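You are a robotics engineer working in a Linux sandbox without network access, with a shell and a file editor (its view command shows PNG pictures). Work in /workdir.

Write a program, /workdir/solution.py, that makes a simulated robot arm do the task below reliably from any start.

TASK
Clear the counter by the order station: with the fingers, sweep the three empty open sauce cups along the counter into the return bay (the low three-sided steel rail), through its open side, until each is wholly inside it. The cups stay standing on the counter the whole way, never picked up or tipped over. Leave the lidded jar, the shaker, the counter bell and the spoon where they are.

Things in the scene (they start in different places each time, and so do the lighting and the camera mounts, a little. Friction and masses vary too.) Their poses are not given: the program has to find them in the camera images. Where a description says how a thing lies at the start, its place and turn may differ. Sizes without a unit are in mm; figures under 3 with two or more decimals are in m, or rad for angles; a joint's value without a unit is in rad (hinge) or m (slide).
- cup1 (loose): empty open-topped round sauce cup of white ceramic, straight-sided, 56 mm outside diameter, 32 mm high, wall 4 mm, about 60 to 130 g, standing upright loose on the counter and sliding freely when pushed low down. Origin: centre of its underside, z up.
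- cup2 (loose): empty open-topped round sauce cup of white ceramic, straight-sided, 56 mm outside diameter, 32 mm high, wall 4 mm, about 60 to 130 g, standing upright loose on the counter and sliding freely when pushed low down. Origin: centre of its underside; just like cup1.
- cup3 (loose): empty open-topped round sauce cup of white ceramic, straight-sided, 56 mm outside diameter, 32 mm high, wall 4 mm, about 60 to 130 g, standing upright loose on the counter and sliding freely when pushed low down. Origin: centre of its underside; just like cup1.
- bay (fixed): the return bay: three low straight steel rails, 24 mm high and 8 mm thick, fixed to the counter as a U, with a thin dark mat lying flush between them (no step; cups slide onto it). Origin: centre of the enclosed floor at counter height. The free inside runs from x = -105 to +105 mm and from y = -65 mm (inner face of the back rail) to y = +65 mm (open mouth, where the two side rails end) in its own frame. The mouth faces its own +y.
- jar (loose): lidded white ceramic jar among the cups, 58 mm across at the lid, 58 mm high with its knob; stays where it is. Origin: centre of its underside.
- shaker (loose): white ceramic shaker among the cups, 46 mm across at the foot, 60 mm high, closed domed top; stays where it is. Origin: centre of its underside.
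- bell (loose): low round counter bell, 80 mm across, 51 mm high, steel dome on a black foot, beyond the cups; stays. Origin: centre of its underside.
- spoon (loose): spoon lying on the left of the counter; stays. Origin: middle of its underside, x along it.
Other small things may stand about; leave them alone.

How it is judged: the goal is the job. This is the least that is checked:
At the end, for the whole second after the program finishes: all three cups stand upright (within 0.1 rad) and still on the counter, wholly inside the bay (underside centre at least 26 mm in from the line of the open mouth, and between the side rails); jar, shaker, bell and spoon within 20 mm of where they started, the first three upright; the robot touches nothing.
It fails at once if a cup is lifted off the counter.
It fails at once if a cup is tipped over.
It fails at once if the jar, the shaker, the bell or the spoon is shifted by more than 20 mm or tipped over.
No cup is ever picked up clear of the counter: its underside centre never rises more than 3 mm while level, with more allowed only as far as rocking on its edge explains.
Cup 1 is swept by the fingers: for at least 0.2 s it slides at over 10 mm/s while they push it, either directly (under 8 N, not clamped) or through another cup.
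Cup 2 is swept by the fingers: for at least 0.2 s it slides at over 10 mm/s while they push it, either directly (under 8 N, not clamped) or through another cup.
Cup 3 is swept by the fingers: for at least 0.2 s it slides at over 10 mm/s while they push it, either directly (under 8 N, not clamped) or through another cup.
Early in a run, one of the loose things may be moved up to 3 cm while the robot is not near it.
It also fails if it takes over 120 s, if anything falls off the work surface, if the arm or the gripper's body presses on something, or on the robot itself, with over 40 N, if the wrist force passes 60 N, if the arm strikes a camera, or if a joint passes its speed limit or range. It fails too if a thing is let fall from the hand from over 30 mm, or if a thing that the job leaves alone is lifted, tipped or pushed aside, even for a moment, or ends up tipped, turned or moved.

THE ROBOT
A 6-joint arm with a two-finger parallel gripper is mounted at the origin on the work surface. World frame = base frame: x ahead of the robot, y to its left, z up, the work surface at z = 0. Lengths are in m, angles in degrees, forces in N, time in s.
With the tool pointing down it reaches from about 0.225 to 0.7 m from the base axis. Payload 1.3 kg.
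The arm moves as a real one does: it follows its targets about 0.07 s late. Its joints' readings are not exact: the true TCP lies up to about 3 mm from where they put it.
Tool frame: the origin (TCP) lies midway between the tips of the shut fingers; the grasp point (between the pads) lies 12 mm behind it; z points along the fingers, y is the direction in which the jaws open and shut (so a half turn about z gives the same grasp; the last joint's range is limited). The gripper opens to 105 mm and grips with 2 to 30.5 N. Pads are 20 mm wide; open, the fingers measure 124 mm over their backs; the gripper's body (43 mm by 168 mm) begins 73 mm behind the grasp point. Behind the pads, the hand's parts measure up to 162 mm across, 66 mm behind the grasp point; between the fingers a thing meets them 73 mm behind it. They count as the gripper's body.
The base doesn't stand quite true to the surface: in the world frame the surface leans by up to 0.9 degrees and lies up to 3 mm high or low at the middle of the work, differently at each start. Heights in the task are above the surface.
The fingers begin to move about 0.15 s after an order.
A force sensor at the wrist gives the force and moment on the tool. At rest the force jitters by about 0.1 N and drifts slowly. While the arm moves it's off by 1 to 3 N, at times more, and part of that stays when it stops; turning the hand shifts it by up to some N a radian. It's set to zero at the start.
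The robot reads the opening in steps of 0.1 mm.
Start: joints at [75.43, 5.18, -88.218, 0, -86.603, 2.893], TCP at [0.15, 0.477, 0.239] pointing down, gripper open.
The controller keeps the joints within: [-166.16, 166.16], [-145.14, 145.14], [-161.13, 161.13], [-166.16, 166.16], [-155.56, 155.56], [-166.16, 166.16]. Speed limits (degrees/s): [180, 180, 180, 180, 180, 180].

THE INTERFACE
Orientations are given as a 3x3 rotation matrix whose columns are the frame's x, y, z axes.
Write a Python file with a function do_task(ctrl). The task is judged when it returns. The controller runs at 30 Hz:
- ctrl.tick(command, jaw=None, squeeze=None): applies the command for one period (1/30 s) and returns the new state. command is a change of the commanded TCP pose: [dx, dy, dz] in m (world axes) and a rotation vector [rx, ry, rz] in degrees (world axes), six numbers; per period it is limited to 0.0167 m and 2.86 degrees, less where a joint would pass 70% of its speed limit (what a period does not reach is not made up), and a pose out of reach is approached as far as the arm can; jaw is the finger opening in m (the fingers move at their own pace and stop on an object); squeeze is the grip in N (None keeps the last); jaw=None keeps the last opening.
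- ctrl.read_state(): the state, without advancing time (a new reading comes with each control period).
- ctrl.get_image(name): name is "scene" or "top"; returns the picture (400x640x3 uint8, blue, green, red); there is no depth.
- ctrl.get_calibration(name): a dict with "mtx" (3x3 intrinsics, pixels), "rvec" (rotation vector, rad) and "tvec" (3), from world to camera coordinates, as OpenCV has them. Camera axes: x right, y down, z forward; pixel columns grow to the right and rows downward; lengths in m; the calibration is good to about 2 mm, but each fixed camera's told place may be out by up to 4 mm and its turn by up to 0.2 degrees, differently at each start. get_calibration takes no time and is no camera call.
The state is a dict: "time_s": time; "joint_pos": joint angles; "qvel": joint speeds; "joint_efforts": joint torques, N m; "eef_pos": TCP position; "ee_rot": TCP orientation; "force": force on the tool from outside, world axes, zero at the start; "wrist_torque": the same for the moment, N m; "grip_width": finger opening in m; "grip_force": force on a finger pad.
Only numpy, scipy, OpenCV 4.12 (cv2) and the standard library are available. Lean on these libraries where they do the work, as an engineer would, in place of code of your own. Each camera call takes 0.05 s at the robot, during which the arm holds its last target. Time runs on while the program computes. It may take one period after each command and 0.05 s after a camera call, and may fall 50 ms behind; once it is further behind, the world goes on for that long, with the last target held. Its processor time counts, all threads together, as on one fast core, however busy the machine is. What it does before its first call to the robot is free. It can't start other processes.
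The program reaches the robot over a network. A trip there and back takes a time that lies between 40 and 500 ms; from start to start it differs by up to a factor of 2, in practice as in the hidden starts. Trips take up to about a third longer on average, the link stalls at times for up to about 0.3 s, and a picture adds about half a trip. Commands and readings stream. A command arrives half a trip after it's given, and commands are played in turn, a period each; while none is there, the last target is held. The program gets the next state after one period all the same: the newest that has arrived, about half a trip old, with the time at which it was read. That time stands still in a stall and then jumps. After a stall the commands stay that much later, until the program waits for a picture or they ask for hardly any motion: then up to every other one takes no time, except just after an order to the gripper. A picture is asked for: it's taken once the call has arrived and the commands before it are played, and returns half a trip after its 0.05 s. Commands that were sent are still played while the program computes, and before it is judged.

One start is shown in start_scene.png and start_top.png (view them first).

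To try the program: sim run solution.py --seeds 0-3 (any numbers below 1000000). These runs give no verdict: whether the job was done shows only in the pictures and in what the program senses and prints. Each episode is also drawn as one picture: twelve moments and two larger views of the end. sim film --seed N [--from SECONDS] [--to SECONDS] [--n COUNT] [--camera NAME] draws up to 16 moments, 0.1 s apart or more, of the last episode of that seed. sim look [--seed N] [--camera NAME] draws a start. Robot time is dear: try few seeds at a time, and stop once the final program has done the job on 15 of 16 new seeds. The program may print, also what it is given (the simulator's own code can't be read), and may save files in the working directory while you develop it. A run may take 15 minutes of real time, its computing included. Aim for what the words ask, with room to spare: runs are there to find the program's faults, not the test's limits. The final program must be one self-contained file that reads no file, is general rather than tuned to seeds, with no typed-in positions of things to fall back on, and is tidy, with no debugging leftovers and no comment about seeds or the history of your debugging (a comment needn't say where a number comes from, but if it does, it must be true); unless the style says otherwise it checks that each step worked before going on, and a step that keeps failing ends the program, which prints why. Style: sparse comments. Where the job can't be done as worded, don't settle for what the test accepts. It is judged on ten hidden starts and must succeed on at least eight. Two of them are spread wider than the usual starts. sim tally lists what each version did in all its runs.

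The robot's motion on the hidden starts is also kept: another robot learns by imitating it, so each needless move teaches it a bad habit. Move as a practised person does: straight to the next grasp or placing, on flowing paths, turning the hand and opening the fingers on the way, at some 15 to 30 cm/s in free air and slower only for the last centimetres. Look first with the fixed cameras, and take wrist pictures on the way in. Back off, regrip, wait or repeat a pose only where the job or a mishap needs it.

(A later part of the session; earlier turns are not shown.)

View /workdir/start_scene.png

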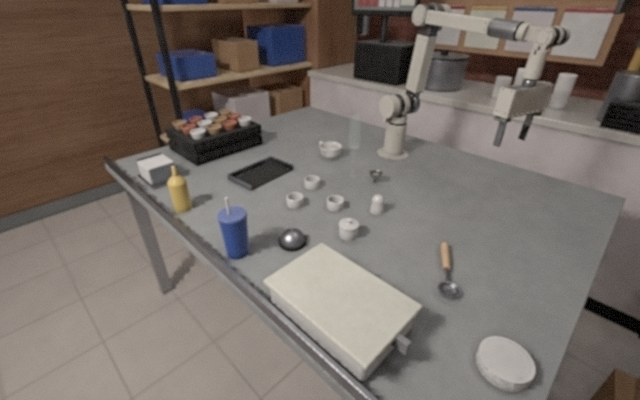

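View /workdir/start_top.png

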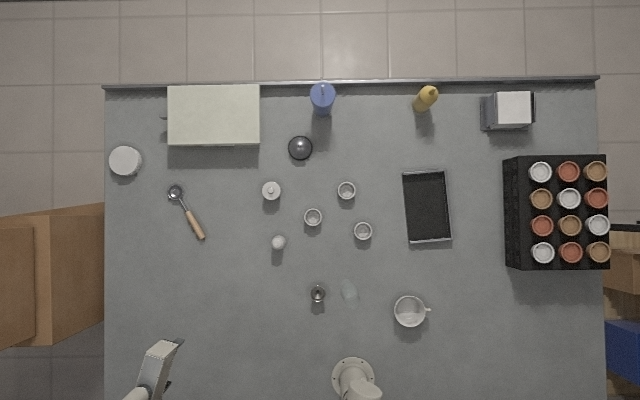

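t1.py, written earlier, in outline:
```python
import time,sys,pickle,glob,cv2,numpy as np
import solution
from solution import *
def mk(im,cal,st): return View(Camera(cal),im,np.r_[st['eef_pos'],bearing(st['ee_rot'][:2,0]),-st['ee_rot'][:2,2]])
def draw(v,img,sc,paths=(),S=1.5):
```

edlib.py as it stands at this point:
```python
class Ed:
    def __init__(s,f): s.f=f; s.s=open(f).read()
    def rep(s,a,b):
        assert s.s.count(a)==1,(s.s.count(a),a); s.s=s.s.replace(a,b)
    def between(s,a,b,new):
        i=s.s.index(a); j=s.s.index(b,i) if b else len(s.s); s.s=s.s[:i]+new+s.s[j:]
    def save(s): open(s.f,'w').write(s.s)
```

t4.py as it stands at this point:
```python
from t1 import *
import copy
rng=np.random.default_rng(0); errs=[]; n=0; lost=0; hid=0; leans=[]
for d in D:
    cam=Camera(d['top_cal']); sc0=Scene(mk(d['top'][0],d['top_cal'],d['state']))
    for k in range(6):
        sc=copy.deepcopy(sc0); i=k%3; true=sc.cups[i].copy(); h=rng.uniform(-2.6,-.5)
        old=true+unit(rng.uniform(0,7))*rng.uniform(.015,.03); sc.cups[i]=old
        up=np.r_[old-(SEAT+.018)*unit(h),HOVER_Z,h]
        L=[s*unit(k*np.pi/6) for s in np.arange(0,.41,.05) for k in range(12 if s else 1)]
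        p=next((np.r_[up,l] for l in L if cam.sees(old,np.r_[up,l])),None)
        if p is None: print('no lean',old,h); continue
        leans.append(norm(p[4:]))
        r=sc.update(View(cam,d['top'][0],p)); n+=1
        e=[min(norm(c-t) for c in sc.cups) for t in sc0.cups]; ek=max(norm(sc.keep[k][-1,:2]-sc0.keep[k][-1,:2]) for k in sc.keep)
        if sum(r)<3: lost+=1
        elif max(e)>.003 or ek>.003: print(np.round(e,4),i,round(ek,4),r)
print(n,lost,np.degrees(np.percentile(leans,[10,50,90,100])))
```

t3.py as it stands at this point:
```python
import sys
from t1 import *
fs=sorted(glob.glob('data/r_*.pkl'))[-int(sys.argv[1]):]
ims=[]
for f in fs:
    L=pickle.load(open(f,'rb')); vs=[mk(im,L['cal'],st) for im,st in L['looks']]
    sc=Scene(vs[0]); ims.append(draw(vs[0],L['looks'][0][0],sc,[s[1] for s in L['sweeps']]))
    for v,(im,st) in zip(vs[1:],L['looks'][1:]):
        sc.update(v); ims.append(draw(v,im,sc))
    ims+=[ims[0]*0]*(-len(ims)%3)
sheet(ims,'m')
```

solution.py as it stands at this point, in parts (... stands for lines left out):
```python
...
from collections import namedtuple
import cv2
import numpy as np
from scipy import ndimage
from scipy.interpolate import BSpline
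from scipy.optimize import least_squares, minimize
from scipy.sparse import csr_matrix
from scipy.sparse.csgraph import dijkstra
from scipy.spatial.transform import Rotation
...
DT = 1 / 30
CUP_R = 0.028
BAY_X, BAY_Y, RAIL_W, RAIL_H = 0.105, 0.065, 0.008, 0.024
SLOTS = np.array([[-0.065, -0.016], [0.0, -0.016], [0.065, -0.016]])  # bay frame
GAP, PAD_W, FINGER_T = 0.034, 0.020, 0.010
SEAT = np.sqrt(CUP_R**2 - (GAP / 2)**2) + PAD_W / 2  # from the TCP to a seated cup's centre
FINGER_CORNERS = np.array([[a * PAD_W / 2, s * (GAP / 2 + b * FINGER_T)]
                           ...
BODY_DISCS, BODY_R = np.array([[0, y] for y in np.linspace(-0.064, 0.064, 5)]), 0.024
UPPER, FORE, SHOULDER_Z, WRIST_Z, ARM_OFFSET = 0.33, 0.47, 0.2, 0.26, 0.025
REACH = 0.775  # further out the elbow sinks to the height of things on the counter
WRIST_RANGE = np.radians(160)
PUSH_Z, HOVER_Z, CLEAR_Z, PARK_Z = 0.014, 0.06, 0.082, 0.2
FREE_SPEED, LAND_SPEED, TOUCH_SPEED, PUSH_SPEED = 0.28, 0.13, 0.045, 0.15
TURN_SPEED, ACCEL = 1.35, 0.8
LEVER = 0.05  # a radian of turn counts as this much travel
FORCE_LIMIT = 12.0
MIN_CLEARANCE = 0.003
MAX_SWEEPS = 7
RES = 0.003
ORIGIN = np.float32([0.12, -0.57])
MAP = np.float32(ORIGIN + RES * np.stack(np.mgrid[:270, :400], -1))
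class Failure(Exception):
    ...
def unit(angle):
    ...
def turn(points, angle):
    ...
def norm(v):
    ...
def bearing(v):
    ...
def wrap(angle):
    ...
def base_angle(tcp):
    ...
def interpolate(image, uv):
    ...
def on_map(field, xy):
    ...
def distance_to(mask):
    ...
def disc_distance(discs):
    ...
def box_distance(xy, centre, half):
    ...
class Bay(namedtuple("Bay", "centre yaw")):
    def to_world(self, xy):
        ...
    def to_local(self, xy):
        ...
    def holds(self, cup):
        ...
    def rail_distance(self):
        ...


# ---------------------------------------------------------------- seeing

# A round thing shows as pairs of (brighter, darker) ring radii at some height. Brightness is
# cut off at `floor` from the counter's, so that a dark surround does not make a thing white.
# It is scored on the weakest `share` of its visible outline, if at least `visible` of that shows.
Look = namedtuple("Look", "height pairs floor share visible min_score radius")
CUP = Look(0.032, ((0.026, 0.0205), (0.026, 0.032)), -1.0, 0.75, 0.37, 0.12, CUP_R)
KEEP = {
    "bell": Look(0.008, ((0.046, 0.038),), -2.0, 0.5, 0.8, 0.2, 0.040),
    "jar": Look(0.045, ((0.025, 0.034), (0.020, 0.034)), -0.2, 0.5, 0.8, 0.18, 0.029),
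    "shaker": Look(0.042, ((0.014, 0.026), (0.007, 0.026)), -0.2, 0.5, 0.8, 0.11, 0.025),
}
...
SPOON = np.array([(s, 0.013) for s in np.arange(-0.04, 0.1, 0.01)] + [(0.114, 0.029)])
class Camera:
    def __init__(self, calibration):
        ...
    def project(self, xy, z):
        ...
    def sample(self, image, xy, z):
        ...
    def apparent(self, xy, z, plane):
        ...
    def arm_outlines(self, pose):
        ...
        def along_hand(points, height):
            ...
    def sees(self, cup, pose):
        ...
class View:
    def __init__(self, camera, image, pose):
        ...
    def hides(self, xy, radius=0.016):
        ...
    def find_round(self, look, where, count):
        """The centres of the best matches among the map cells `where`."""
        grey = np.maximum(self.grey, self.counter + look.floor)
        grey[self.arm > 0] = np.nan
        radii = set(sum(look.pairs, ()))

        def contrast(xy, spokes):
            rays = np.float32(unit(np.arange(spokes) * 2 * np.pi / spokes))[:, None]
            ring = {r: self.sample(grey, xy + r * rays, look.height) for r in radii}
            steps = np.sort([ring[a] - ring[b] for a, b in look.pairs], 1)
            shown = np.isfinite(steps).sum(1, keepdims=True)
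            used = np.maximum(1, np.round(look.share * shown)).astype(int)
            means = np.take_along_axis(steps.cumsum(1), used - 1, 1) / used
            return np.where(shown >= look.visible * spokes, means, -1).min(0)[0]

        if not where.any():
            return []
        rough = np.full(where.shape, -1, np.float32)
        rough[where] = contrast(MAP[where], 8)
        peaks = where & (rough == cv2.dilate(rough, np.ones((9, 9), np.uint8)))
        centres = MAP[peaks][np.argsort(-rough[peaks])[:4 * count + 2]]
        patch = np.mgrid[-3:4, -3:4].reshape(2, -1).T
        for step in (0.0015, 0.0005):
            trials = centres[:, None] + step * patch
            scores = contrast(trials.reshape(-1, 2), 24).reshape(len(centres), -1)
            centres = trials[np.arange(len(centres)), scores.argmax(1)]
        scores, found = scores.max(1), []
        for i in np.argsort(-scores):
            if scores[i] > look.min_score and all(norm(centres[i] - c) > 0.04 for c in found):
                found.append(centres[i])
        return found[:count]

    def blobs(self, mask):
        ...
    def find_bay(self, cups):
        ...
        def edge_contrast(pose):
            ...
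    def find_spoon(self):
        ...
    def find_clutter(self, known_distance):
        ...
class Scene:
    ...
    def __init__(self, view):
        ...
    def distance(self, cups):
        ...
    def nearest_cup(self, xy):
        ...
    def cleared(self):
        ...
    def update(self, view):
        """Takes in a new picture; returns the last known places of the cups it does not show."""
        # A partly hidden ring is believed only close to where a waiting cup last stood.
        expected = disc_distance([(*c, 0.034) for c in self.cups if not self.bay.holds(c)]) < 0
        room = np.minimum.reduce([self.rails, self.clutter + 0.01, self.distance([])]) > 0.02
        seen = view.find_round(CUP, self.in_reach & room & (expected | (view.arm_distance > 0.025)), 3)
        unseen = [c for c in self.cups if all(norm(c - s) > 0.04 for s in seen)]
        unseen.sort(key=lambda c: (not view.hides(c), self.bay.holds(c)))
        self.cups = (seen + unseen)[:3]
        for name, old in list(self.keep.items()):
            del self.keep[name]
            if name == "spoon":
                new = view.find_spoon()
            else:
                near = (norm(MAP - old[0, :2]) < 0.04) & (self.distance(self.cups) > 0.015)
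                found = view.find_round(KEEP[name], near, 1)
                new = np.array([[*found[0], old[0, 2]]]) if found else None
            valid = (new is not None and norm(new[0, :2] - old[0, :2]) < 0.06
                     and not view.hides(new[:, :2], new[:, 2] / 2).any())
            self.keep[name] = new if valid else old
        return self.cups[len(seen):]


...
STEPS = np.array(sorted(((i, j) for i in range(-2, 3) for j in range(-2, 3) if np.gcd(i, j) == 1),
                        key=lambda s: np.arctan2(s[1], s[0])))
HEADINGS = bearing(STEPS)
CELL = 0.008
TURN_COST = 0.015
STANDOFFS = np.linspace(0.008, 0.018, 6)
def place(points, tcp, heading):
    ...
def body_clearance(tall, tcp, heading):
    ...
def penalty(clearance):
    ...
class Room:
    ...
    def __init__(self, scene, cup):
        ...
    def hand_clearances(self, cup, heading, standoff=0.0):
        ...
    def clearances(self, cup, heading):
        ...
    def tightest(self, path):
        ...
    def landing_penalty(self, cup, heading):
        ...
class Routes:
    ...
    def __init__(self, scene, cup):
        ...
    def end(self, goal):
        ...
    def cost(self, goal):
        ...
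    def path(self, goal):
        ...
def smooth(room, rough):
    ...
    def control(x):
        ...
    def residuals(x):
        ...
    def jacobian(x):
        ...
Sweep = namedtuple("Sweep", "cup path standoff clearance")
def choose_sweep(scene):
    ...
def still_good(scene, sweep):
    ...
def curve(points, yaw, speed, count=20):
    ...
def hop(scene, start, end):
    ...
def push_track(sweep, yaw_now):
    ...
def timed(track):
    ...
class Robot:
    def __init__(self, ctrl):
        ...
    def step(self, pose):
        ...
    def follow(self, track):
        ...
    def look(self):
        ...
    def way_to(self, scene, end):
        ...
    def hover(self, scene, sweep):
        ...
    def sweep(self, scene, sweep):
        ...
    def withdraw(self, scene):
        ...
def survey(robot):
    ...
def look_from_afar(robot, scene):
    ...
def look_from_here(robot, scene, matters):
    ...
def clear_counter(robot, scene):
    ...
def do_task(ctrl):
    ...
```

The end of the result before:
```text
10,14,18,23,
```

```bash
cd /workdir; cat solution.py wrap.py > dev.py; sim run dev.py --seeds 10,14,18,23; sim film --seed 18 --n 2 --camera top
```

```text
seed 10: ran (38.28 s, 0.72 s of it while the program computed)
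  peaks (forces smoothed over 0.04 s; joint_speed as a share of its limit): {'wrist_N': 1.85, 'joint_speed': 0.5}
  printed:
      plan 0.48s [0.566 0.271] -> [-65. -16.] cl [15, 20, 14, 99] 4
      look t=4.2 unseen 1 moved [0 0 0 1 0 3 1] lean 0 bay []
      look t=11.1 unseen 1 moved [ 0 17  0  2  0  3  1] lean 0 bay [[-65, -16]]
      plan 0.42s [0.365 0.232] -> [ -0. -16.] cl [15, 21, 15, 99] 4
      look t=20.6 unseen 2 moved [0 0 0 1 1 1 1] lean 0 bay [[-65, -16], [0, -16]]
      plan 0.35s [0.661 0.211] -> [ 65. -16.] cl [14, 18, 14, 49] 4
      look t=28.8 unseen 1 moved [3 2 0 0 1 1 1] lean 0 bay [[-3, -15], [-66, -15]]
      plan 0.08s [ 0.434 -0.112] -> [ 65. -16.] cl [15, 20, 81, 99] 4
      look t=36.8 unseen 0 moved [4 1 1 0 0 1 0] lean 0 bay [[62, -14], [-4, -15], [-68, -14]]
    All three cups are in the bay.
       r_1799218133686.pkl
seed 14: ran (26.03 s, 0.68 s of it while the program computed)
  peaks (forces smoothed over 0.04 s; joint_speed as a share of its limit): {'wrist_N': 1.97, 'joint_speed': 0.55}
  printed:
      plan 0.33s [0.541 0.076] -> [-65. -16.] cl [16, 31, 99, 99] 4
      look t=3.9 unseen 0 moved [0 0 0 2 0 0 0] lean 8 bay []
      look t=7.3 unseen 1 moved [15  0  0  0  1  0  0] lean 0 bay [[-65, -16]]
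      plan 0.20s [0.659 0.096] -> [  0. -16.] cl [15, 28, 99, 80] 4
      look t=13.7 unseen 2 moved [0 0 0 1 0 1 0] lean 0 bay [[-65, -16], [0, -16]]
      plan 0.35s [0.516 0.366] -> [ 65. -16.] cl [14, 16, 73, 99] 4
      look t=24.6 unseen 0 moved [4 3 3 3 1 1 0] lean 0 bay [[-62, -14], [67, -14], [3, -15]]
    All three cups are in the bay.
       r_1799218119129.pkl
seed 18: ran (31.1 s, 0.64 s of it while the program computed)
  peaks (forces smoothed over 0.04 s; joint_speed as a share of its limit): {'wrist_N': 1.85, 'joint_speed': 0.44}
  printed:
      plan 0.25s [0.611 0.059] -> [-65. -16.] cl [15, 34, 26, 78] 4
      look t=4.1 unseen 1 moved [1 0 0 2 0 2 0] lean 11 bay []
      look t=6.6 unseen 0 moved [ 1  0 16  2  1  3  1] lean 0 bay []
      plan 0.17s [0.627 0.058] -> [-65. -16.] cl [15, 34, 26, 78] 4
      look t=12.3 unseen 1 moved [0 0 0 1 0 2 2] lean 0 bay [[-65, -16]]
      plan 0.21s [0.567 0.219] -> [  0. -16.] cl [14, 34, 25, 80] 4
      look t=19.6 unseen 2 moved [0 0 0 0 0 0 2] lean 0 bay [[-65, -16], [0, -16]]
      plan 0.23s [0.454 0.305] -> [ 65. -16.] cl [14, 18, 27, 71] 4
      look t=29.6 unseen 0 moved [2 2 1 2 1 3 3] lean 0 bay [[-63, -15], [1, -14], [65, -15]]
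    All three cups are in the bay.
       r_1799218125466.pkl
seed 23: ran (29.42 s, 0.8 s of it while the program computed)
  peaks (forces smoothed over 0.04 s; joint_speed as a share of its limit): {'wrist_N': 1.44, 'joint_speed': 0.48}
  printed:
      plan 0.39s [ 0.703 -0.046] -> [-65. -16.] cl [15, 38, 69, 46] 4
      look t=4.6 unseen 0 moved [ 1  0 16  0  0  0  0] lean 11 bay []
      look t=8.7 unseen 1 moved [0 0 0 1 0 2 1] lean 0 bay [[-65, -16]]
      plan 0.29s [0.539 0.176] -> [ -0. -16.] cl [13, 15, 72, 99] 4
      look t=17.1 unseen 2 moved [0 0 0 1 0 1 1] lean 0 bay [[-65, -16], [0, -16]]
      plan 0.46s [0.501 0.298] -> [ 65. -16.] cl [13, 15, 48, 99] 4
      look t=28.0 unseen 0 moved [3 3 3 0 1 1 0] lean 0 bay [[2, -18], [67, -19], [-62, -18]]
    All three cups are in the bay.
       r_1799218120642.pkl
seed 10 drawn, picture: /workdir/pics/film_50_10.png
seed 14 drawn, picture: /workdir/pics/film_50_14.png
seed 18 drawn, picture: /workdir/pics/film_50_18.png
seed 23 drawn, picture: /workdir/pics/film_50_23.png
4 run
picture: /workdir/pics/part_7_18.png
```

```bash
cd /workdir; python3 - <<'E'
from t1 import *
ims=[]
for f in ('1799218125466','1799217878798'):
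    L=pickle.load(open(f'data/r_{f}.pkl','rb')); vs=[mk(im,L['cal'],st) for im,st in L['looks']]
    sc=Scene(vs[0]); print(sc.cups); 
    for k in (0,1,2):
        v=vs[k]; print(v.find_round(CUP._replace(min_score=.02),sc.in_reach&(sc.clutter>.01),4),L['looks'][k][1]['time_s'])
        c=[.615,.06] if f.endswith('466') else [.475,.08]
        g=c+.0004*np.stack(np.mgrid[200:-200:-1,200:-200:-1],-1); o=v.sample(L['looks'][k][0],g,.032).copy(); o[v.sample(v.arm,g,.032)>0]//=np.uint8([1,2,1]); ims.append(o)
cv2.imwrite('m.png',np.vstack([np.hstack(ims[:3]),np.hstack(ims[3:])]))
print(cv2.imread('pics/part_7_18.png').shape)
E
```

View /workdir/m.png

```text
[array([0.454 , 0.3045]), array([0.61099999, 0.05900001]), array([0.56749997, 0.21850001])]
[array([0.454 , 0.3045]), array([0.61099999, 0.05900001]), array([0.56749997, 0.21850001])] 0.3333
[array([0.56699997, 0.21750001]), array([0.454 , 0.3045])] 4.075
[array([0.56749997, 0.21850001]), array([0.454 , 0.3045]), array([0.62699997, 0.05800001]), array([ 0.69999998, -0.26449998])] 6.5833
[array([0.4785, 0.073 ]), array([0.45350001, 0.23100001]), array([ 0.71 , -0.091])]
[array([0.4785, 0.073 ]), array([0.45350001, 0.23100001]), array([ 0.71 , -0.091])] 0.275
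[array([0.45300001, 0.23150001]), array([ 0.7095, -0.091 ]), array([0.46949999, 0.088     ])] 4.5083
[array([0.45250001, 0.23100001]), array([0.46999999, 0.089     ])] 6.9083
(450, 1200, 3)
```

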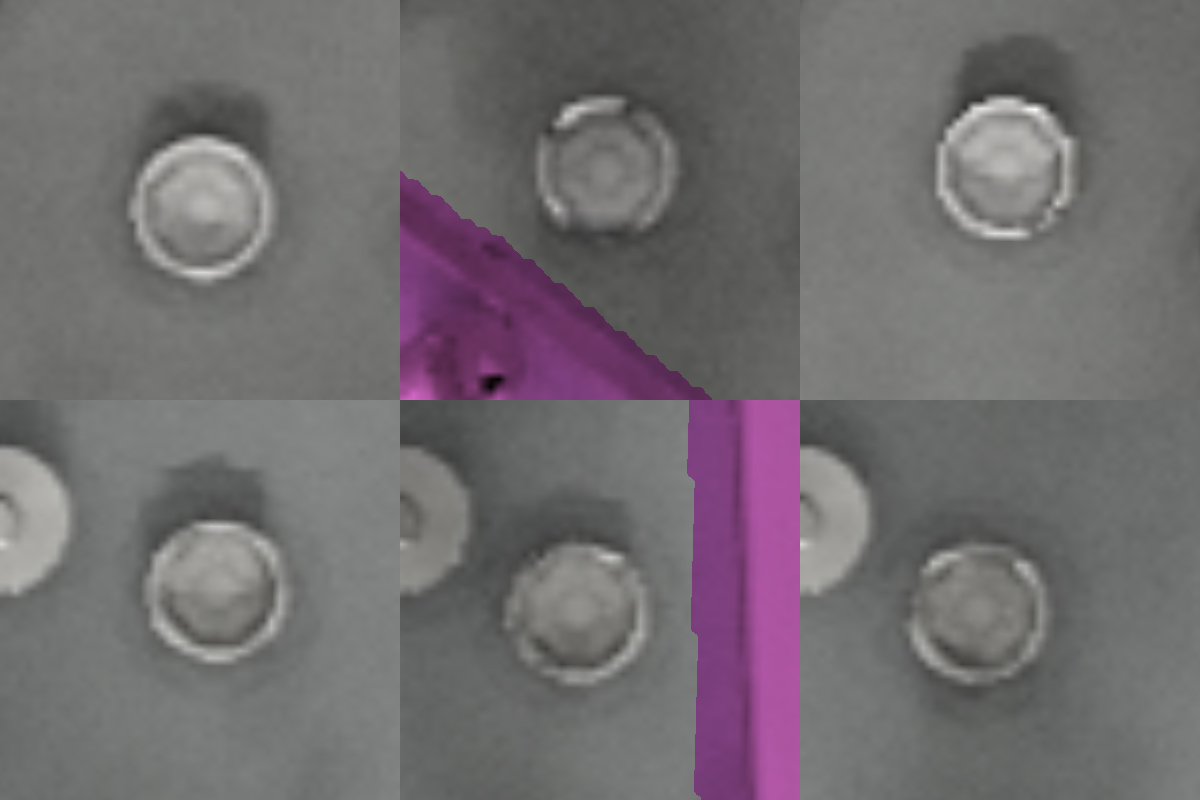

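```bash
cd /workdir; cat > t7.py <<'E'
import sys,pickle,glob
base=open('solution.py').read().replace("        return found[:count]\n","        LOG[:]=[(scores[i],centres[i]) for i in np.argsort(-scores)]\n        return found[:count]\n")
Ls=[pickle.load(open(f,'rb')) for f in sorted(glob.glob('data/r_*.pkl'))]
for share,lo,hi in ((.75,-9,9),(1,-9,9),(1,-.05,.3),(1,0,.25),(.9,-.03,.3)):
    LOG=[];exec(base.replace("[ring[a] - ring[b] for","[np.clip(ring[a] - ring[b],lo,hi) for")); T=[];F=[]
    for L in Ls:
        mk=lambda im,st: View(Camera(L['cal']),im,np.r_[st['eef_pos'],bearing(st['ee_rot'][:2,0]),-st['ee_rot'][:2,2]])
        vs=[mk(*l) for l in L['looks']]; sc=Scene(vs[0]); known=sc.cups+[s[0] for s in L['sweeps']]+list(sc.bay.to_world(SLOTS))
        room=np.minimum.reduce([sc.rails,sc.clutter+.01,sc.distance([])])>.02
        for k,v in enumerate(vs):
            v.find_round(CUP._replace(share=share),sc.in_reach&(v.arm_distance>.025)&(room if k else True),3); got=[]
            for s,c in LOG:
                if any(norm(c-g)<.04 for g in got): continue
                got.append(c); (T if min(norm(c-q) for q in known)<.003 and s>.05 else F).append(round(float(s),3))
    print(share,lo,hi,len(T),sorted(T)[:8],sorted(F)[-8:])
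E
python3 t7.py
```

```text
0.75 -9 9 166 [0.115, 0.129, 0.138, 0.139, 0.156, 0.168, 0.17, 0.177] [0.281, 0.282, 0.287, 0.288, 0.289, 0.303, 0.304, 0.327]
1 -9 9 170 [0.117, 0.191, 0.211, 0.212, 0.221, 0.234, 0.248, 0.252] [0.351, 0.359, 0.359, 0.365, 0.376, 0.379, 0.382, 0.433]
1 -0.05 0.3 166 [0.152, 0.157, 0.175, 0.178, 0.186, 0.191, 0.194, 0.194] [0.259, 0.26, 0.263, 0.264, 0.265, 0.265, 0.267, 0.274]
1 0 0.25 165 [0.141, 0.152, 0.159, 0.167, 0.171, 0.172, 0.174, 0.175] [0.226, 0.226, 0.227, 0.228, 0.228, 0.233, 0.235, 0.245]
0.9 -0.03 0.3 166 [0.145, 0.147, 0.167, 0.17, 0.178, 0.183, 0.185, 0.187] [0.255, 0.256, 0.259, 0.261, 0.262, 0.262, 0.264, 0.272]
```

```bash
cd /workdir; sed -i 's/<.003 and s>.05/<.031 and s>.07/' t7.py; python3 t7.py
```

```text
0.75 -9 9 192 [0.115, 0.129, 0.138, 0.139, 0.156, 0.168, 0.17, 0.177] [0.013, 0.014, 0.014, 0.014, 0.017, 0.019, 0.071, 0.071]
1 -9 9 204 [0.078, 0.078, 0.079, 0.085, 0.098, 0.098, 0.111, 0.111] [0.161, 0.163, 0.167, 0.167, 0.176, 0.182, 0.197, 0.197]
1 -0.05 0.3 202 [0.071, 0.073, 0.081, 0.09, 0.095, 0.095, 0.098, 0.105] [0.116, 0.116, 0.117, 0.118, 0.118, 0.12, 0.138, 0.138]
1 0 0.25 210 [0.072, 0.072, 0.073, 0.077, 0.078, 0.079, 0.084, 0.084] [0.109, 0.113, 0.113, 0.116, 0.116, 0.117, 0.132, 0.132]
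0.9 -0.03 0.3 201 [0.075, 0.08, 0.082, 0.085, 0.091, 0.094, 0.095, 0.112] [0.103, 0.104, 0.104, 0.106, 0.106, 0.107, 0.126, 0.126]
```

```bash
cd /workdir; sed -i 's/for k,v in enumerate(vs):/for k,v in list(enumerate(vs))[1:]:/; s/<.031 and s>.07/<.031/; s/got.append(c); (T/got.append(c)\n                if k==1 and norm(c-[.627,.058])<.012: print("  gap case",s,c)\n                if s>.04: (T/; s/sorted(T)\[:8\]/sorted(T)[:14]/' t7.py; python3 t7.py
```

```text
0.75 -9 9 144 [0.115, 0.129, 0.138, 0.139, 0.156, 0.168, 0.17, 0.177, 0.182, 0.186, 0.187, 0.192, 0.193, 0.193] []
  gap case 0.11735175053278606 [0.62799997 0.05800001]
1 -9 9 152 [0.042, 0.044, 0.078, 0.079, 0.085, 0.112, 0.117, 0.125, 0.191, 0.211, 0.212, 0.221, 0.234, 0.252] [0.146, 0.152, 0.153, 0.153, 0.155, 0.156, 0.167, 0.176]
  gap case 0.15219692389170328 [0.62849997 0.05800001]
1 -0.05 0.3 157 [0.053, 0.057, 0.062, 0.063, 0.071, 0.073, 0.081, 0.09, 0.095, 0.095, 0.105, 0.13, 0.152, 0.157] [0.111, 0.112, 0.115, 0.115, 0.115, 0.116, 0.117, 0.12]
  gap case 0.15249703327814737 [0.62849997 0.05800001]
1 0 0.25 166 [0.05, 0.05, 0.051, 0.056, 0.064, 0.067, 0.07, 0.072, 0.072, 0.077, 0.078, 0.079, 0.084, 0.084] [0.104, 0.104, 0.104, 0.106, 0.107, 0.109, 0.109, 0.113]
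  gap case 0.14512391523881393 [0.62849997 0.05800001]
0.9 -0.03 0.3 161 [0.041, 0.042, 0.046, 0.047, 0.052, 0.057, 0.062, 0.065, 0.066, 0.075, 0.08, 0.082, 0.091, 0.094] [0.097, 0.098, 0.101, 0.101, 0.102, 0.102, 0.104, 0.107]
```

```bash
cd /workdir; python3 - <<'E'
from edlib import Ed
e=Ed('solution.py')
e.rep('''"height pairs floor share visible min_score radius")''','''"height pairs floor share visible min_score radius limits", defaults=[(-9, 9)])''')
e.rep("KEEP = {","# Close to the arm a cup's glossy rim shows dark gaps, which this look forgives.\nSHADED_CUP = CUP._replace(share=1, visible=0.7, min_score=0.11, limits=(-0.05, 0.3))\nKEEP = {")
e.rep("np.sort([ring[a] - ring[b] for a, b in look.pairs], 1)","np.sort(np.clip([ring[a] - ring[b] for a, b in look.pairs], *look.limits), 1)")
e.rep('''        unseen = [c for c in self.cups if all(norm(c - s) > 0.04 for s in seen)]
''','''        for cup in self.cups:
            if not (self.bay.holds(cup) or view.hides(cup)) and all(norm(cup - s) > 0.04 for s in seen):
                seen += view.find_round(SHADED_CUP, (norm(MAP - cup) < 0.034) & (self.distance(seen) > 0.02), 1)
        unseen = [c for c in self.cups if all(norm(c - s) > 0.04 for s in seen)]
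''')
e.save()
E
cat > t8.py <<'E'
from t1 import *
for f in sorted(glob.glob('data/r_*.pkl')):
    L=pickle.load(open(f,'rb')); vs=[mk(im,L['cal'],st) for im,st in L['looks']]; sc=Scene(vs[0]); b=list(sc.cups)
    u=sc.update(vs[1]); print(f[-10:],[int(1e3*min(norm(c-x) for x in b)) for c in sc.cups],[bool(vs[1].hides(c)) for c in u])
E
export OMP_NUM_THREADS=1 OPENBLAS_NUM_THREADS=1; python3 t8.py & python3 t4.py > o4; wait; cat o4; sed -n '/^class Scene/,/^class Routes/p' solution.py; awk 'length>118' solution.py
```

```text
822202.pkl [0, 1, 0] []
824431.pkl [1, 0, 0] [True]
061538.pkl [0, 0, 0] [True, True]
061752.pkl [0, 0, 0] [True]
072699.pkl [0, 0, 0] []
079574.pkl [0, 0, 28] []
113220.pkl [0, 0, 24] []
121414.pkl [0, 0, 0] [True]
869314.pkl [23, 0, 0] []
874473.pkl [0, 0, 0] []
878798.pkl [0, 0, 17] []
882014.pkl [1, 0, 27] []
119129.pkl [0, 0, 0] []
120642.pkl [0, 0, 16] []
125466.pkl [1, 0, 17] []
133686.pkl [0, 0, 0] [False]
class Scene:
    """What is known about the counter; a thing hidden by the arm keeps its last place."""

    def __init__(self, view):
        self.in_reach = np.abs(norm(MAP) - 0.53) < 0.25
        self.cups = view.find_round(CUP, self.in_reach, 3)
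        if len(self.cups) < 3:
            raise Failure(f"only {len(self.cups)} cups are in sight")
        self.bay = view.find_bay(self.cups)
        self.rails = self.bay.rail_distance()
        to_bay = box_distance(self.bay.to_local(MAP), 0, (BAY_X + RAIL_W, BAY_Y + RAIL_W))
        spoon = view.find_spoon()
        self.keep = {} if spoon is None else {"spoon": spoon}
        near_cups = (norm(MAP - np.mean(self.cups, 0)) < 0.38) & (norm(MAP) < 0.82) & (to_bay > 0)
        for name, look in KEEP.items():
            for centre in view.find_round(look, near_cups & (self.distance(self.cups) > 0.015), 1):
                self.keep[name] = np.array([[*centre, look.radius]])
        # Unknown things count as tall: the hand's body goes round them too.
        known = np.minimum.reduce([to_bay, self.distance(self.cups), view.arm_distance])
        self.clutter = distance_to(view.find_clutter(known))

    def distance(self, cups):
        return disc_distance([(*c, CUP_R) for c in cups] + [d for discs in self.keep.values() for d in discs])

    def nearest_cup(self, xy):
        return min(self.cups, key=lambda cup: norm(cup - xy))

    def cleared(self):
        return all(self.bay.holds(cup) for cup in self.cups)

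    def update(self, view):
        """Takes in a new picture; returns the last known places of the cups it does not show."""
        # A partly hidden ring is believed only close to where a waiting cup last stood.
        expected = disc_distance([(*c, 0.034) for c in self.cups if not self.bay.holds(c)]) < 0
        room = np.minimum.reduce([self.rails, self.clutter + 0.01, self.distance([])]) > 0.02
        seen = view.find_round(CUP, self.in_reach & room & (expected | (view.arm_distance > 0.025)), 3)
        for cup in self.cups:
            if not (self.bay.holds(cup) or view.hides(cup)) and all(norm(cup - s) > 0.04 for s in seen):
                seen += view.find_round(SHADED_CUP, (norm(MAP - cup) < 0.034) & (self.distance(seen) > 0.02), 1)
        unseen = [c for c in self.cups if all(norm(c - s) > 0.04 for s in seen)]
        unseen.sort(key=lambda c: (not view.hides(c), self.bay.holds(c)))
        self.cups = (seen + unseen)[:3]
        for name, old in list(self.keep.items()):
            del self.keep[name]
            if name == "spoon":
                new = view.find_spoon()
            else:
                near = (norm(MAP - old[0, :2]) < 0.04) & (self.distance(self.cups) > 0.015)
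                found = view.find_round(KEEP[name], near, 1)
                new = np.array([[*found[0], old[0, 2]]]) if found else None
            valid = (new is not None and norm(new[0, :2] - old[0, :2]) < 0.06
                     and not view.hides(new[:, :2], new[:, 2] / 2).any())
            self.keep[name] = new if valid else old
        return self.cups[len(seen):]


# ---------------------------------------------------------------- planning

STEPS = np.array(sorted(((i, j) for i in range(-2, 3) for j in range(-2, 3) if np.gcd(i, j) == 1),
                        key=lambda s: np.arctan2(s[1], s[0])))
HEADINGS = bearing(STEPS)
CELL = 0.008
TURN_COST = 0.015
STANDOFFS = np.linspace(0.008, 0.018, 6)


def place(points, tcp, heading):
    """Points of the hand for each of an array of poses, along a new first axis."""
    return tcp + np.float32(turn(points.reshape((-1,) + (1,) * (tcp.ndim - 1) + (2,)), heading))


def body_clearance(tall, tcp, heading):
    return on_map(tall, place(BODY_DISCS, tcp, heading)).min(0) - BODY_R


def penalty(clearance):
    return np.exp(np.minimum((0.018 - clearance) / 0.005, 12))


class Room:
    """The free space for one cup and the hand behind it."""

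    def __init__(self, scene, cup):
        others = [c for c in scene.cups if c is not cup]
        # Brushing a rail or another cup does no harm, so these get less of a berth.
        harmless = np.minimum(scene.rails + 0.004, disc_distance([(*c, CUP_R - 0.006) for c in others]))
        self.low = np.minimum.reduce([scene.distance([]), scene.clutter, harmless])
        self.tall = scene.clutter

    def hand_clearances(self, cup, heading, standoff=0.0):
        tcp = np.float32(cup - (SEAT + standoff) * unit(heading))
        fingers = on_map(self.low, place(FINGER_CORNERS, tcp, heading)).min(0)
        return [fingers, body_clearance(self.tall, tcp, heading), REACH - norm(tcp)]

    def clearances(self, cup, heading):
        return [on_map(self.low, cup) - CUP_R] + self.hand_clearances(cup, heading)

    def tightest(self, path):
        return min(c.min() for c in self.clearances(path[:, :2], path[:, 2]))

    def landing_penalty(self, cup, heading):
        return 0.03 * sum(map(penalty, self.hand_clearances(cup, heading, 0.013)))


class Routes:
Traceback (most recent call last):
  File "/workdir/t4.py", line 16, in <module>
    if sum(r)<3: lost+=1
       ^^^^^^^^
ValueError: The truth value of an array with more than one element is ambiguous. Use a.any() or a.all()
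```

```bash
cd /workdir; cat > chk.py <<'E'
import sys,subprocess,cv2,numpy as np
T=[]
for s in sys.argv[1:]:
    f=subprocess.run(f'sim film --seed {s} --n 2 --camera top',shell=True,capture_output=True,text=True).stdout.split()[-1]
    a=cv2.imread(f); A,B=a[90:370,110:530],a[90:370,710:1130]
    d=np.clip(128+3*(cv2.GaussianBlur(B.astype('f4')-A,(0,0),.6)),0,255).astype('u1'); B=B.copy(); cv2.putText(B,s,(4,270),0,.7,(0,255,255),2)
    T.append(np.hstack([B,d]))
cv2.imwrite('m.png',np.vstack([np.hstack(T[i:i+2]) for i in range(0,len(T),2)]))
E
sim run solution.py --seeds 1000-1007 | grep -v -e printed -e drawn; python3 chk.py $(seq 1000 1007)
```

View /workdir/m.png

```text
seed 1000: ran (28.46 s, 0.47 s of it while the program computed)
  peaks (forces smoothed over 0.04 s; joint_speed as a share of its limit): {'wrist_N': 1.96, 'joint_speed': 0.32}
    All three cups are in the bay.
seed 1001: ran (2.37 s)
  peaks (forces smoothed over 0.04 s; joint_speed as a share of its limit): {'wrist_N': 0.02, 'joint_speed': 0.0}
    Stopped: the bay is not in sight.
seed 1002: ran (29.06 s, 0.62 s of it while the program computed)
  peaks (forces smoothed over 0.04 s; joint_speed as a share of its limit): {'wrist_N': 1.85, 'joint_speed': 0.51}
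    All three cups are in the bay.
seed 1003: ran (28.17 s, 0.62 s of it while the program computed)
  peaks (forces smoothed over 0.04 s; joint_speed as a share of its limit): {'wrist_N': 1.9, 'joint_speed': 0.47}
    All three cups are in the bay.
seed 1004: ran (26.5 s, 0.7 s of it while the program computed)
  peaks (forces smoothed over 0.04 s; joint_speed as a share of its limit): {'wrist_N': 1.47, 'joint_speed': 0.39}
    All three cups are in the bay.
seed 1005: ran (28.03 s, 0.48 s of it while the program computed)
  peaks (forces smoothed over 0.04 s; joint_speed as a share of its limit): {'wrist_N': 1.75, 'joint_speed': 0.47}
    All three cups are in the bay.
seed 1006: ran (28.24 s, 0.57 s of it while the program computed)
  peaks (forces smoothed over 0.04 s; joint_speed as a share of its limit): {'wrist_N': 1.86, 'joint_speed': 0.38}
    All three cups are in the bay.
seed 1007: ran (22.02 s, 0.53 s of it while the program computed)
  peaks (forces smoothed over 0.04 s; joint_speed as a share of its limit): {'wrist_N': 1.16, 'joint_speed': 0.38}
    All three cups are in the bay.
8 run
```

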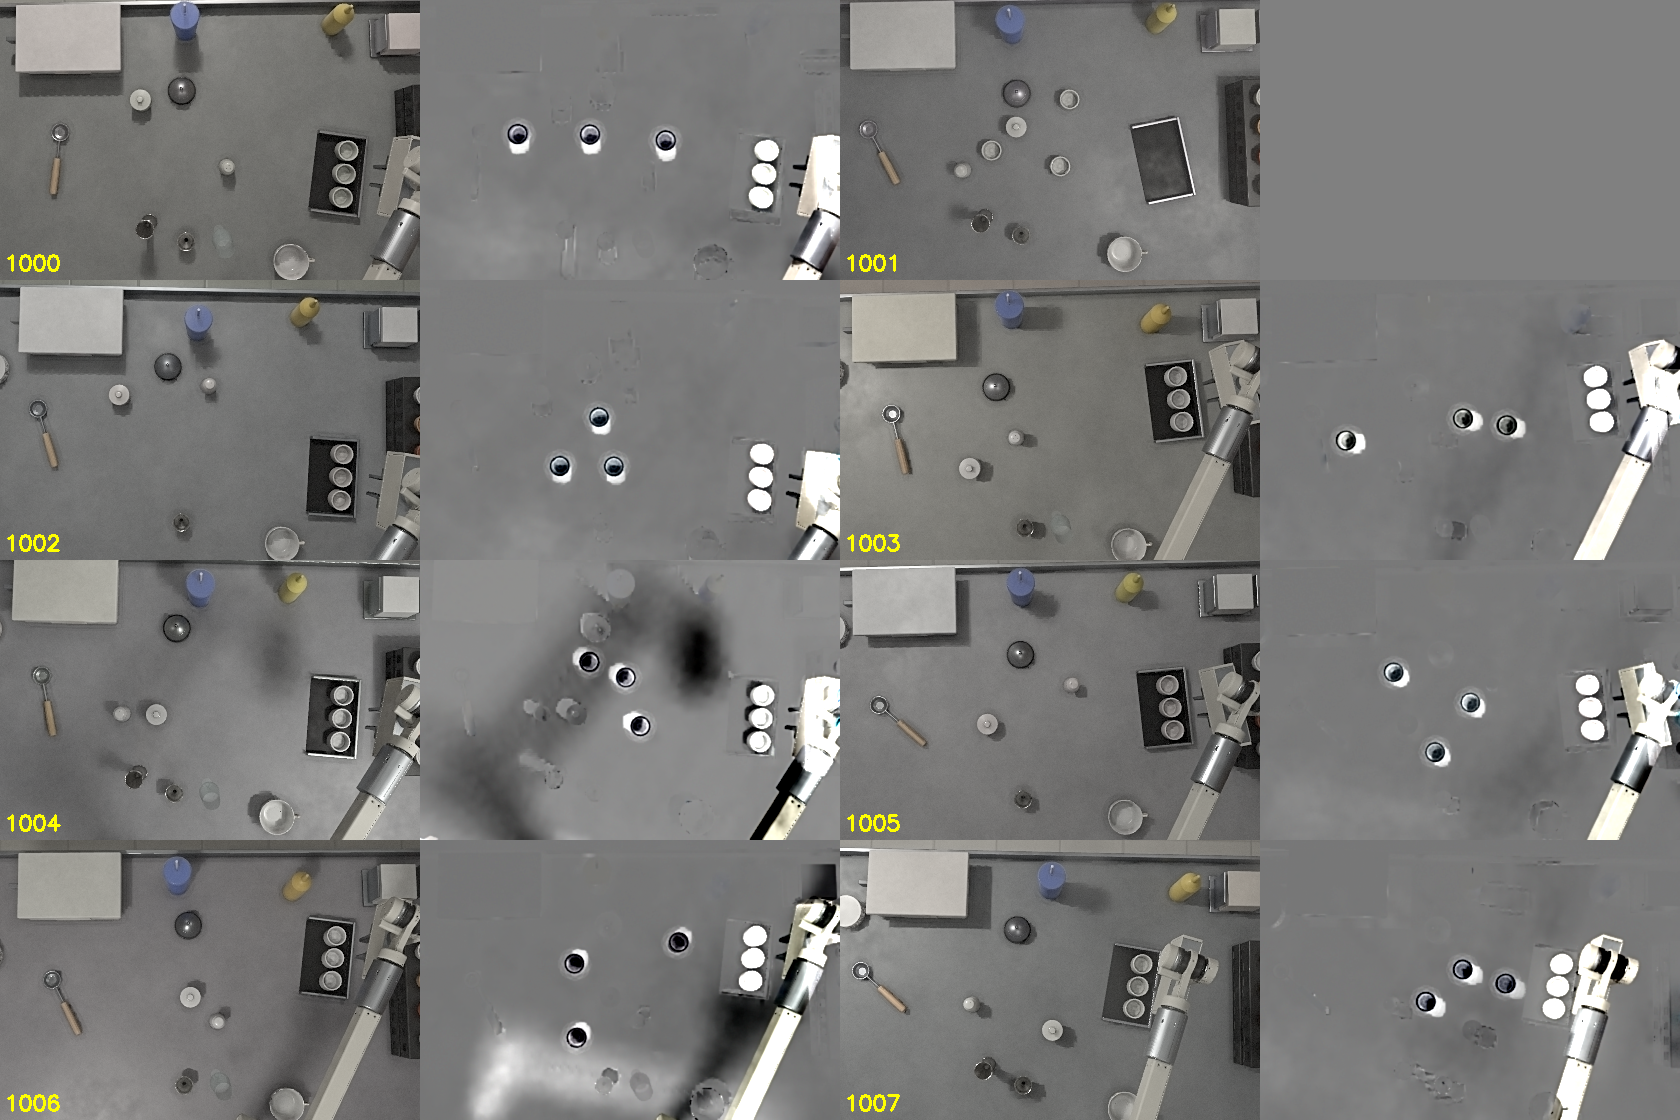

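```bash
cd /workdir; mkdir -p lk; time (for s in 1001 1004 $(seq 2000 2219); do f=$(sim look --seed $s --camera top | awk '{print $2}'); cp $f lk/$s.png; done); cat > t9.py <<'E'
from t1 import *
import multiprocessing as mp
cal=dict(mtx=D[0]['top_cal']['mtx'],rvec=np.mean([d['top_cal']['rvec'] for d in D],0),tvec=np.mean([d['top_cal']['tvec'] for d in D],0))
def one(f):
    im=cv2.imread(f); v=mk(im,cal,D[0]['state']); bad=''
    try: sc=Scene(v)
    except Failure as e: return f,str(e),cv2.resize(im[40:340,130:520],(525,405))
    if len(sc.keep)<4: bad+=str(list(sc.keep))
    if abs(wrap(sc.bay.yaw))>.5: bad+=' yaw'
    c0=list(sc.cups); paths=[]
    try:
        for k in range(3):
            s=choose_sweep(sc); paths.append(s.path); sc.cups=[s.path[-1,:2] if c is s.cup else c for c in sc.cups]
            if s.clearance<.009: bad+=f' cl{s.clearance*1e3:.0f}'
    except Failure as e: bad+=str(e)
    sc.cups=c0; o=np.ascontiguousarray(draw(v,im,sc,paths)); cv2.putText(o,f[3:7],(4,395),0,.7,(0,255,255),2); return f,bad,o
if __name__=='__main__':
    R=mp.Pool(4).map(one,sorted(glob.glob('lk/*.png'))); B=[r for r in R if r[1]]
    for r in B: print(r[:2])
    print(len(R),len(B)); sheet([r[2] for r in B],'b'); pickle.dump(R,open('lk.pkl','wb'))
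E
OMP_NUM_THREADS=1 OPENBLAS_NUM_THREADS=1 python3 t9.py
```

```text
('lk/1001.png', 'only 1 cups are in sight')
('lk/1004.png', 'only 1 cups are in sight')
('lk/2000.png', 'only 2 cups are in sight')
('lk/2001.png', 'only 0 cups are in sight')
('lk/2002.png', 'only 0 cups are in sight')
('lk/2003.png', 'only 1 cups are in sight')
('lk/2004.png', 'only 0 cups are in sight')
('lk/2005.png', 'only 1 cups are in sight')
('lk/2006.png', 'only 1 cups are in sight')
('lk/2007.png', 'only 1 cups are in sight')
('lk/2008.png', 'only 2 cups are in sight')
('lk/2009.png', 'only 1 cups are in sight')
('lk/2010.png', 'only 0 cups are in sight')
('lk/2011.png', 'only 1 cups are in sight')
('lk/2012.png', 'only 1 cups are in sight')
('lk/2013.png', 'only 0 cups are in sight')
('lk/2014.png', 'only 0 cups are in sight')
('lk/2015.png', 'only 2 cups are in sight')
('lk/2016.png', 'only 1 cups are in sight')
('lk/2017.png', 'only 1 cups are in sight')
('lk/2018.png', 'only 1 cups are in sight')
('lk/2019.png', 'only 1 cups are in sight')
('lk/2020.png', 'only 1 cups are in sight')
('lk/2021.png', 'only 1 cups are in sight')
('lk/2022.png', 'only 0 cups are in sight')
('lk/2023.png', 'only 1 cups are in sight')
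('lk/2024.png', 'only 2 cups are in sight')
('lk/2025.png', 'only 1 cups are in sight')
('lk/2026.png', 'only 1 cups are in sight')
('lk/2027.png', 'only 1 cups are in sight')
('lk/2028.png', 'only 1 cups are in sight')
('lk/2029.png', 'only 2 cups are in sight')
('lk/2030.png', 'only 2 cups are in sight')
('lk/2031.png', 'only 0 cups are in sight')
('lk/2032.png', 'only 0 cups are in sight')
('lk/2033.png', 'only 0 cups are in sight')
('lk/2034.png', 'only 1 cups are in sight')
('lk/2035.png', 'only 2 cups are in sight')
('lk/2036.png', 'only 0 cups are in sight')
('lk/2037.png', 'only 0 cups are in sight')
('lk/2038.png', 'only 0 cups are in sight')
('lk/2039.png', 'only 1 cups are in sight')
('lk/2040.png', 'only 1 cups are in sight')
('lk/2041.png', 'only 1 cups are in sight')
('lk/2042.png', 'only 1 cups are in sight')
('lk/2043.png', 'only 1 cups are in sight')
('lk/2044.png', 'only 1 cups are in sight')
('lk/2045.png', 'only 2 cups are in sight')
('lk/2046.png', 'only 2 cups are in sight')
('lk/2047.png', 'only 1 cups are in sight')
('lk/2048.png', 'only 0 cups are in sight')
('lk/2049.png', 'only 0 cups are in sight')
('lk/2050.png', 'only 0 cups are in sight')
('lk/2051.png', 'only 0 cups are in sight')
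('lk/2052.png', "['spoon', 'jar', 'shaker']")
('lk/2053.png', 'only 1 cups are in sight')
('lk/2054.png', 'only 1 cups are in sight')
('lk/2055.png', 'only 1 cups are in sight')
('lk/2056.png', 'only 0 cups are in sight')
('lk/2057.png', 'only 0 cups are in sight')
('lk/2058.png', 'only 1 cups are in sight')
('lk/2059.png', 'only 0 cups are in sight')
('lk/2060.png', 'only 1 cups are in sight')
('lk/2061.png', 'only 1 cups are in sight')
('lk/2062.png', 'only 1 cups are in sight')
('lk/2063.png', 'only 0 cups are in sight')
('lk/2064.png', 'only 1 cups are in sight')
('lk/2065.png', 'only 0 cups are in sight')
('lk/2066.png', 'only 1 cups are in sight')
('lk/2067.png', 'only 0 cups are in sight')
('lk/2068.png', 'only 2 cups are in sight')
('lk/2069.png', 'only 2 cups are in sight')
('lk/2070.png', 'only 2 cups are in sight')
('lk/2071.png', 'only 2 cups are in sight')
('lk/2072.png', 'only 1 cups are in sight')
('lk/2073.png', 'only 0 cups are in sight')
('lk/2074.png', 'only 1 cups are in sight')
('lk/2075.png', 'only 0 cups are in sight')
('lk/2076.png', 'only 1 cups are in sight')
('lk/2077.png', 'only 0 cups are in sight')
('lk/2078.png', 'only 0 cups are in sight')
('lk/2079.png', 'only 1 cups are in sight')
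('lk/2080.png', 'only 0 cups are in sight')
('lk/2081.png', 'only 0 cups are in sight')
('lk/2082.png', 'only 1 cups are in sight')
('lk/2083.png', "['jar', 'shaker']")
('lk/2084.png', 'only 0 cups are in sight')
('lk/2085.png', 'only 1 cups are in sight')
('lk/2086.png', 'only 1 cups are in sight')
('lk/2087.png', 'only 2 cups are in sight')
('lk/2088.png', 'only 1 cups are in sight')
('lk/2089.png', 'only 0 cups are in sight')
('lk/2090.png', 'only 0 cups are in sight')
('lk/2091.png', 'only 2 cups are in sight')
('lk/2092.png', 'only 0 cups are in sight')
('lk/2093.png', 'only 1 cups are in sight')
('lk/2094.png', 'only 1 cups are in sight')
('lk/2095.png', 'only 1 cups are in sight')
('lk/2096.png', 'only 2 cups are in sight')
('lk/2097.png', 'only 2 cups are in sight')
('lk/2098.png', 'only 0 cups are in sight')
('lk/2099.png', 'only 0 cups are in sight')
('lk/2100.png', 'only 1 cups are in sight')
('lk/2101.png', 'only 1 cups are in sight')
('lk/2102.png', 'only 2 cups are in sight')
('lk/2103.png', 'only 1 cups are in sight')
('lk/2104.png', 'only 1 cups are in sight')
('lk/2105.png', 'only 1 cups are in sight')
('lk/2106.png', 'only 0 cups are in sight')
('lk/2107.png', 'only 0 cups are in sight')
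('lk/2108.png', 'only 0 cups are in sight')
('lk/2109.png', "['shaker'] cl-28")
('lk/2110.png', 'only 1 cups are in sight')
('lk/2111.png', 'only 0 cups are in sight')
('lk/2112.png', 'only 1 cups are in sight')
('lk/2113.png', 'only 0 cups are in sight')
('lk/2114.png', 'only 0 cups are in sight')
('lk/2115.png', 'only 0 cups are in sight')
('lk/2116.png', 'only 1 cups are in sight')
('lk/2117.png', 'only 2 cups are in sight')
('lk/2118.png', 'only 0 cups are in sight')
('lk/2119.png', 'only 1 cups are in sight')
('lk/2120.png', 'only 0 cups are in sight')
('lk/2121.png', 'only 1 cups are in sight')
('lk/2122.png', 'only 2 cups are in sight')
('lk/2123.png', 'only 0 cups are in sight')
('lk/2124.png', 'only 0 cups are in sight')
('lk/2125.png', 'only 2 cups are in sight')
('lk/2126.png', 'only 1 cups are in sight')
('lk/2127.png', 'only 0 cups are in sight')
('lk/2128.png', 'only 1 cups are in sight')
('lk/2129.png', 'only 0 cups are in sight')
('lk/2130.png', 'only 1 cups are in sight')
('lk/2131.png', 'only 0 cups are in sight')
('lk/2132.png', 'only 2 cups are in sight')
('lk/2133.png', 'only 0 cups are in sight')
('lk/2134.png', 'only 1 cups are in sight')
('lk/2135.png', 'only 2 cups are in sight')
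('lk/2136.png', 'only 0 cups are in sight')
('lk/2137.png', 'only 1 cups are in sight')
('lk/2138.png', 'only 2 cups are in sight')
('lk/2139.png', 'only 1 cups are in sight')
('lk/2140.png', 'only 0 cups are in sight')
('lk/2141.png', 'only 0 cups are in sight')
('lk/2142.png', 'only 1 cups are in sight')
('lk/2143.png', 'only 1 cups are in sight')
('lk/2144.png', 'only 1 cups are in sight')
('lk/2145.png', 'only 1 cups are in sight')
('lk/2146.png', 'only 0 cups are in sight')
('lk/2147.png', 'only 0 cups are in sight')
('lk/2148.png', 'only 0 cups are in sight')
('lk/2149.png', 'only 1 cups are in sight')
('lk/2150.png', 'only 1 cups are in sight')
('lk/2151.png', 'only 0 cups are in sight')
('lk/2152.png', 'only 0 cups are in sight')
('lk/2153.png', 'only 0 cups are in sight')
('lk/2154.png', 'only 0 cups are in sight')
('lk/2155.png', 'only 1 cups are in sight')
('lk/2156.png', 'only 1 cups are in sight')
('lk/2157.png', 'only 0 cups are in sight')
('lk/2158.png', 'only 2 cups are in sight')
('lk/2159.png', 'only 1 cups are in sight')
('lk/2160.png', 'only 1 cups are in sight')
('lk/2161.png', 'only 1 cups are in sight')
('lk/2162.png', 'only 0 cups are in sight')
('lk/2163.png', 'only 1 cups are in sight')
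('lk/2164.png', 'only 0 cups are in sight')
('lk/2165.png', 'only 0 cups are in sight')
('lk/2166.png', 'only 0 cups are in sight')
('lk/2167.png', 'only 1 cups are in sight')
('lk/2168.png', 'only 0 cups are in sight')
('lk/2169.png', 'only 1 cups are in sight')
('lk/2170.png', 'only 1 cups are in sight')
('lk/2171.png', 'only 0 cups are in sight')
('lk/2172.png', 'only 0 cups are in sight')
('lk/2173.png', 'only 1 cups are in sight')
('lk/2174.png', 'only 2 cups are in sight')
('lk/2175.png', 'only 1 cups are in sight')
('lk/2176.png', 'only 1 cups are in sight')
('lk/2177.png', 'only 2 cups are in sight')
('lk/2178.png', 'only 0 cups are in sight')
('lk/2179.png', 'only 2 cups are in sight')
('lk/2180.png', 'only 1 cups are in sight')
('lk/2181.png', 'only 1 cups are in sight')
('lk/2182.png', 'only 2 cups are in sight')
('lk/2183.png', 'only 0 cups are in sight')
('lk/2184.png', 'only 1 cups are in sight')
('lk/2185.png', 'only 1 cups are in sight')
('lk/2186.png', 'only 1 cups are in sight')
('lk/2187.png', 'only 1 cups are in sight')
('lk/2188.png', 'only 1 cups are in sight')
('lk/2189.png', 'only 1 cups are in sight')
('lk/2190.png', 'only 1 cups are in sight')
('lk/2191.png', 'only 1 cups are in sight')
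('lk/2192.png', 'only 2 cups are in sight')
('lk/2193.png', 'only 0 cups are in sight')
('lk/2194.png', 'only 1 cups are in sight')
('lk/2195.png', 'only 0 cups are in sight')
('lk/2196.png', 'only 1 cups are in sight')
('lk/2197.png', 'only 1 cups are in sight')
('lk/2198.png', 'only 1 cups are in sight')
('lk/2199.png', 'only 1 cups are in sight')
('lk/2200.png', 'only 1 cups are in sight')
('lk/2201.png', 'only 1 cups are in sight')
('lk/2202.png', 'only 0 cups are in sight')
('lk/2203.png', 'only 1 cups are in sight')
('lk/2204.png', 'only 2 cups are in sight')
('lk/2205.png', 'only 1 cups are in sight')
('lk/2206.png', 'only 0 cups are in sight')
('lk/2207.png', 'only 1 cups are in sight')
('lk/2208.png', 'only 2 cups are in sight')
('lk/2209.png', 'only 2 cups are in sight')
('lk/2210.png', 'only 1 cups are in sight')
('lk/2211.png', "['jar', 'shaker']")
('lk/2212.png', 'only 2 cups are in sight')
('lk/2213.png', 'only 1 cups are in sight')
('lk/2214.png', 'only 1 cups are in sight')
('lk/2215.png', 'only 1 cups are in sight')
('lk/2216.png', 'only 0 cups are in sight')
('lk/2217.png', 'only 1 cups are in sight')
('lk/2218.png', 'only 2 cups are in sight')
('lk/2219.png', 'only 0 cups are in sight')
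222 222

real	12m44.508s
user	0m13.377s
sys	0m5.378s
```

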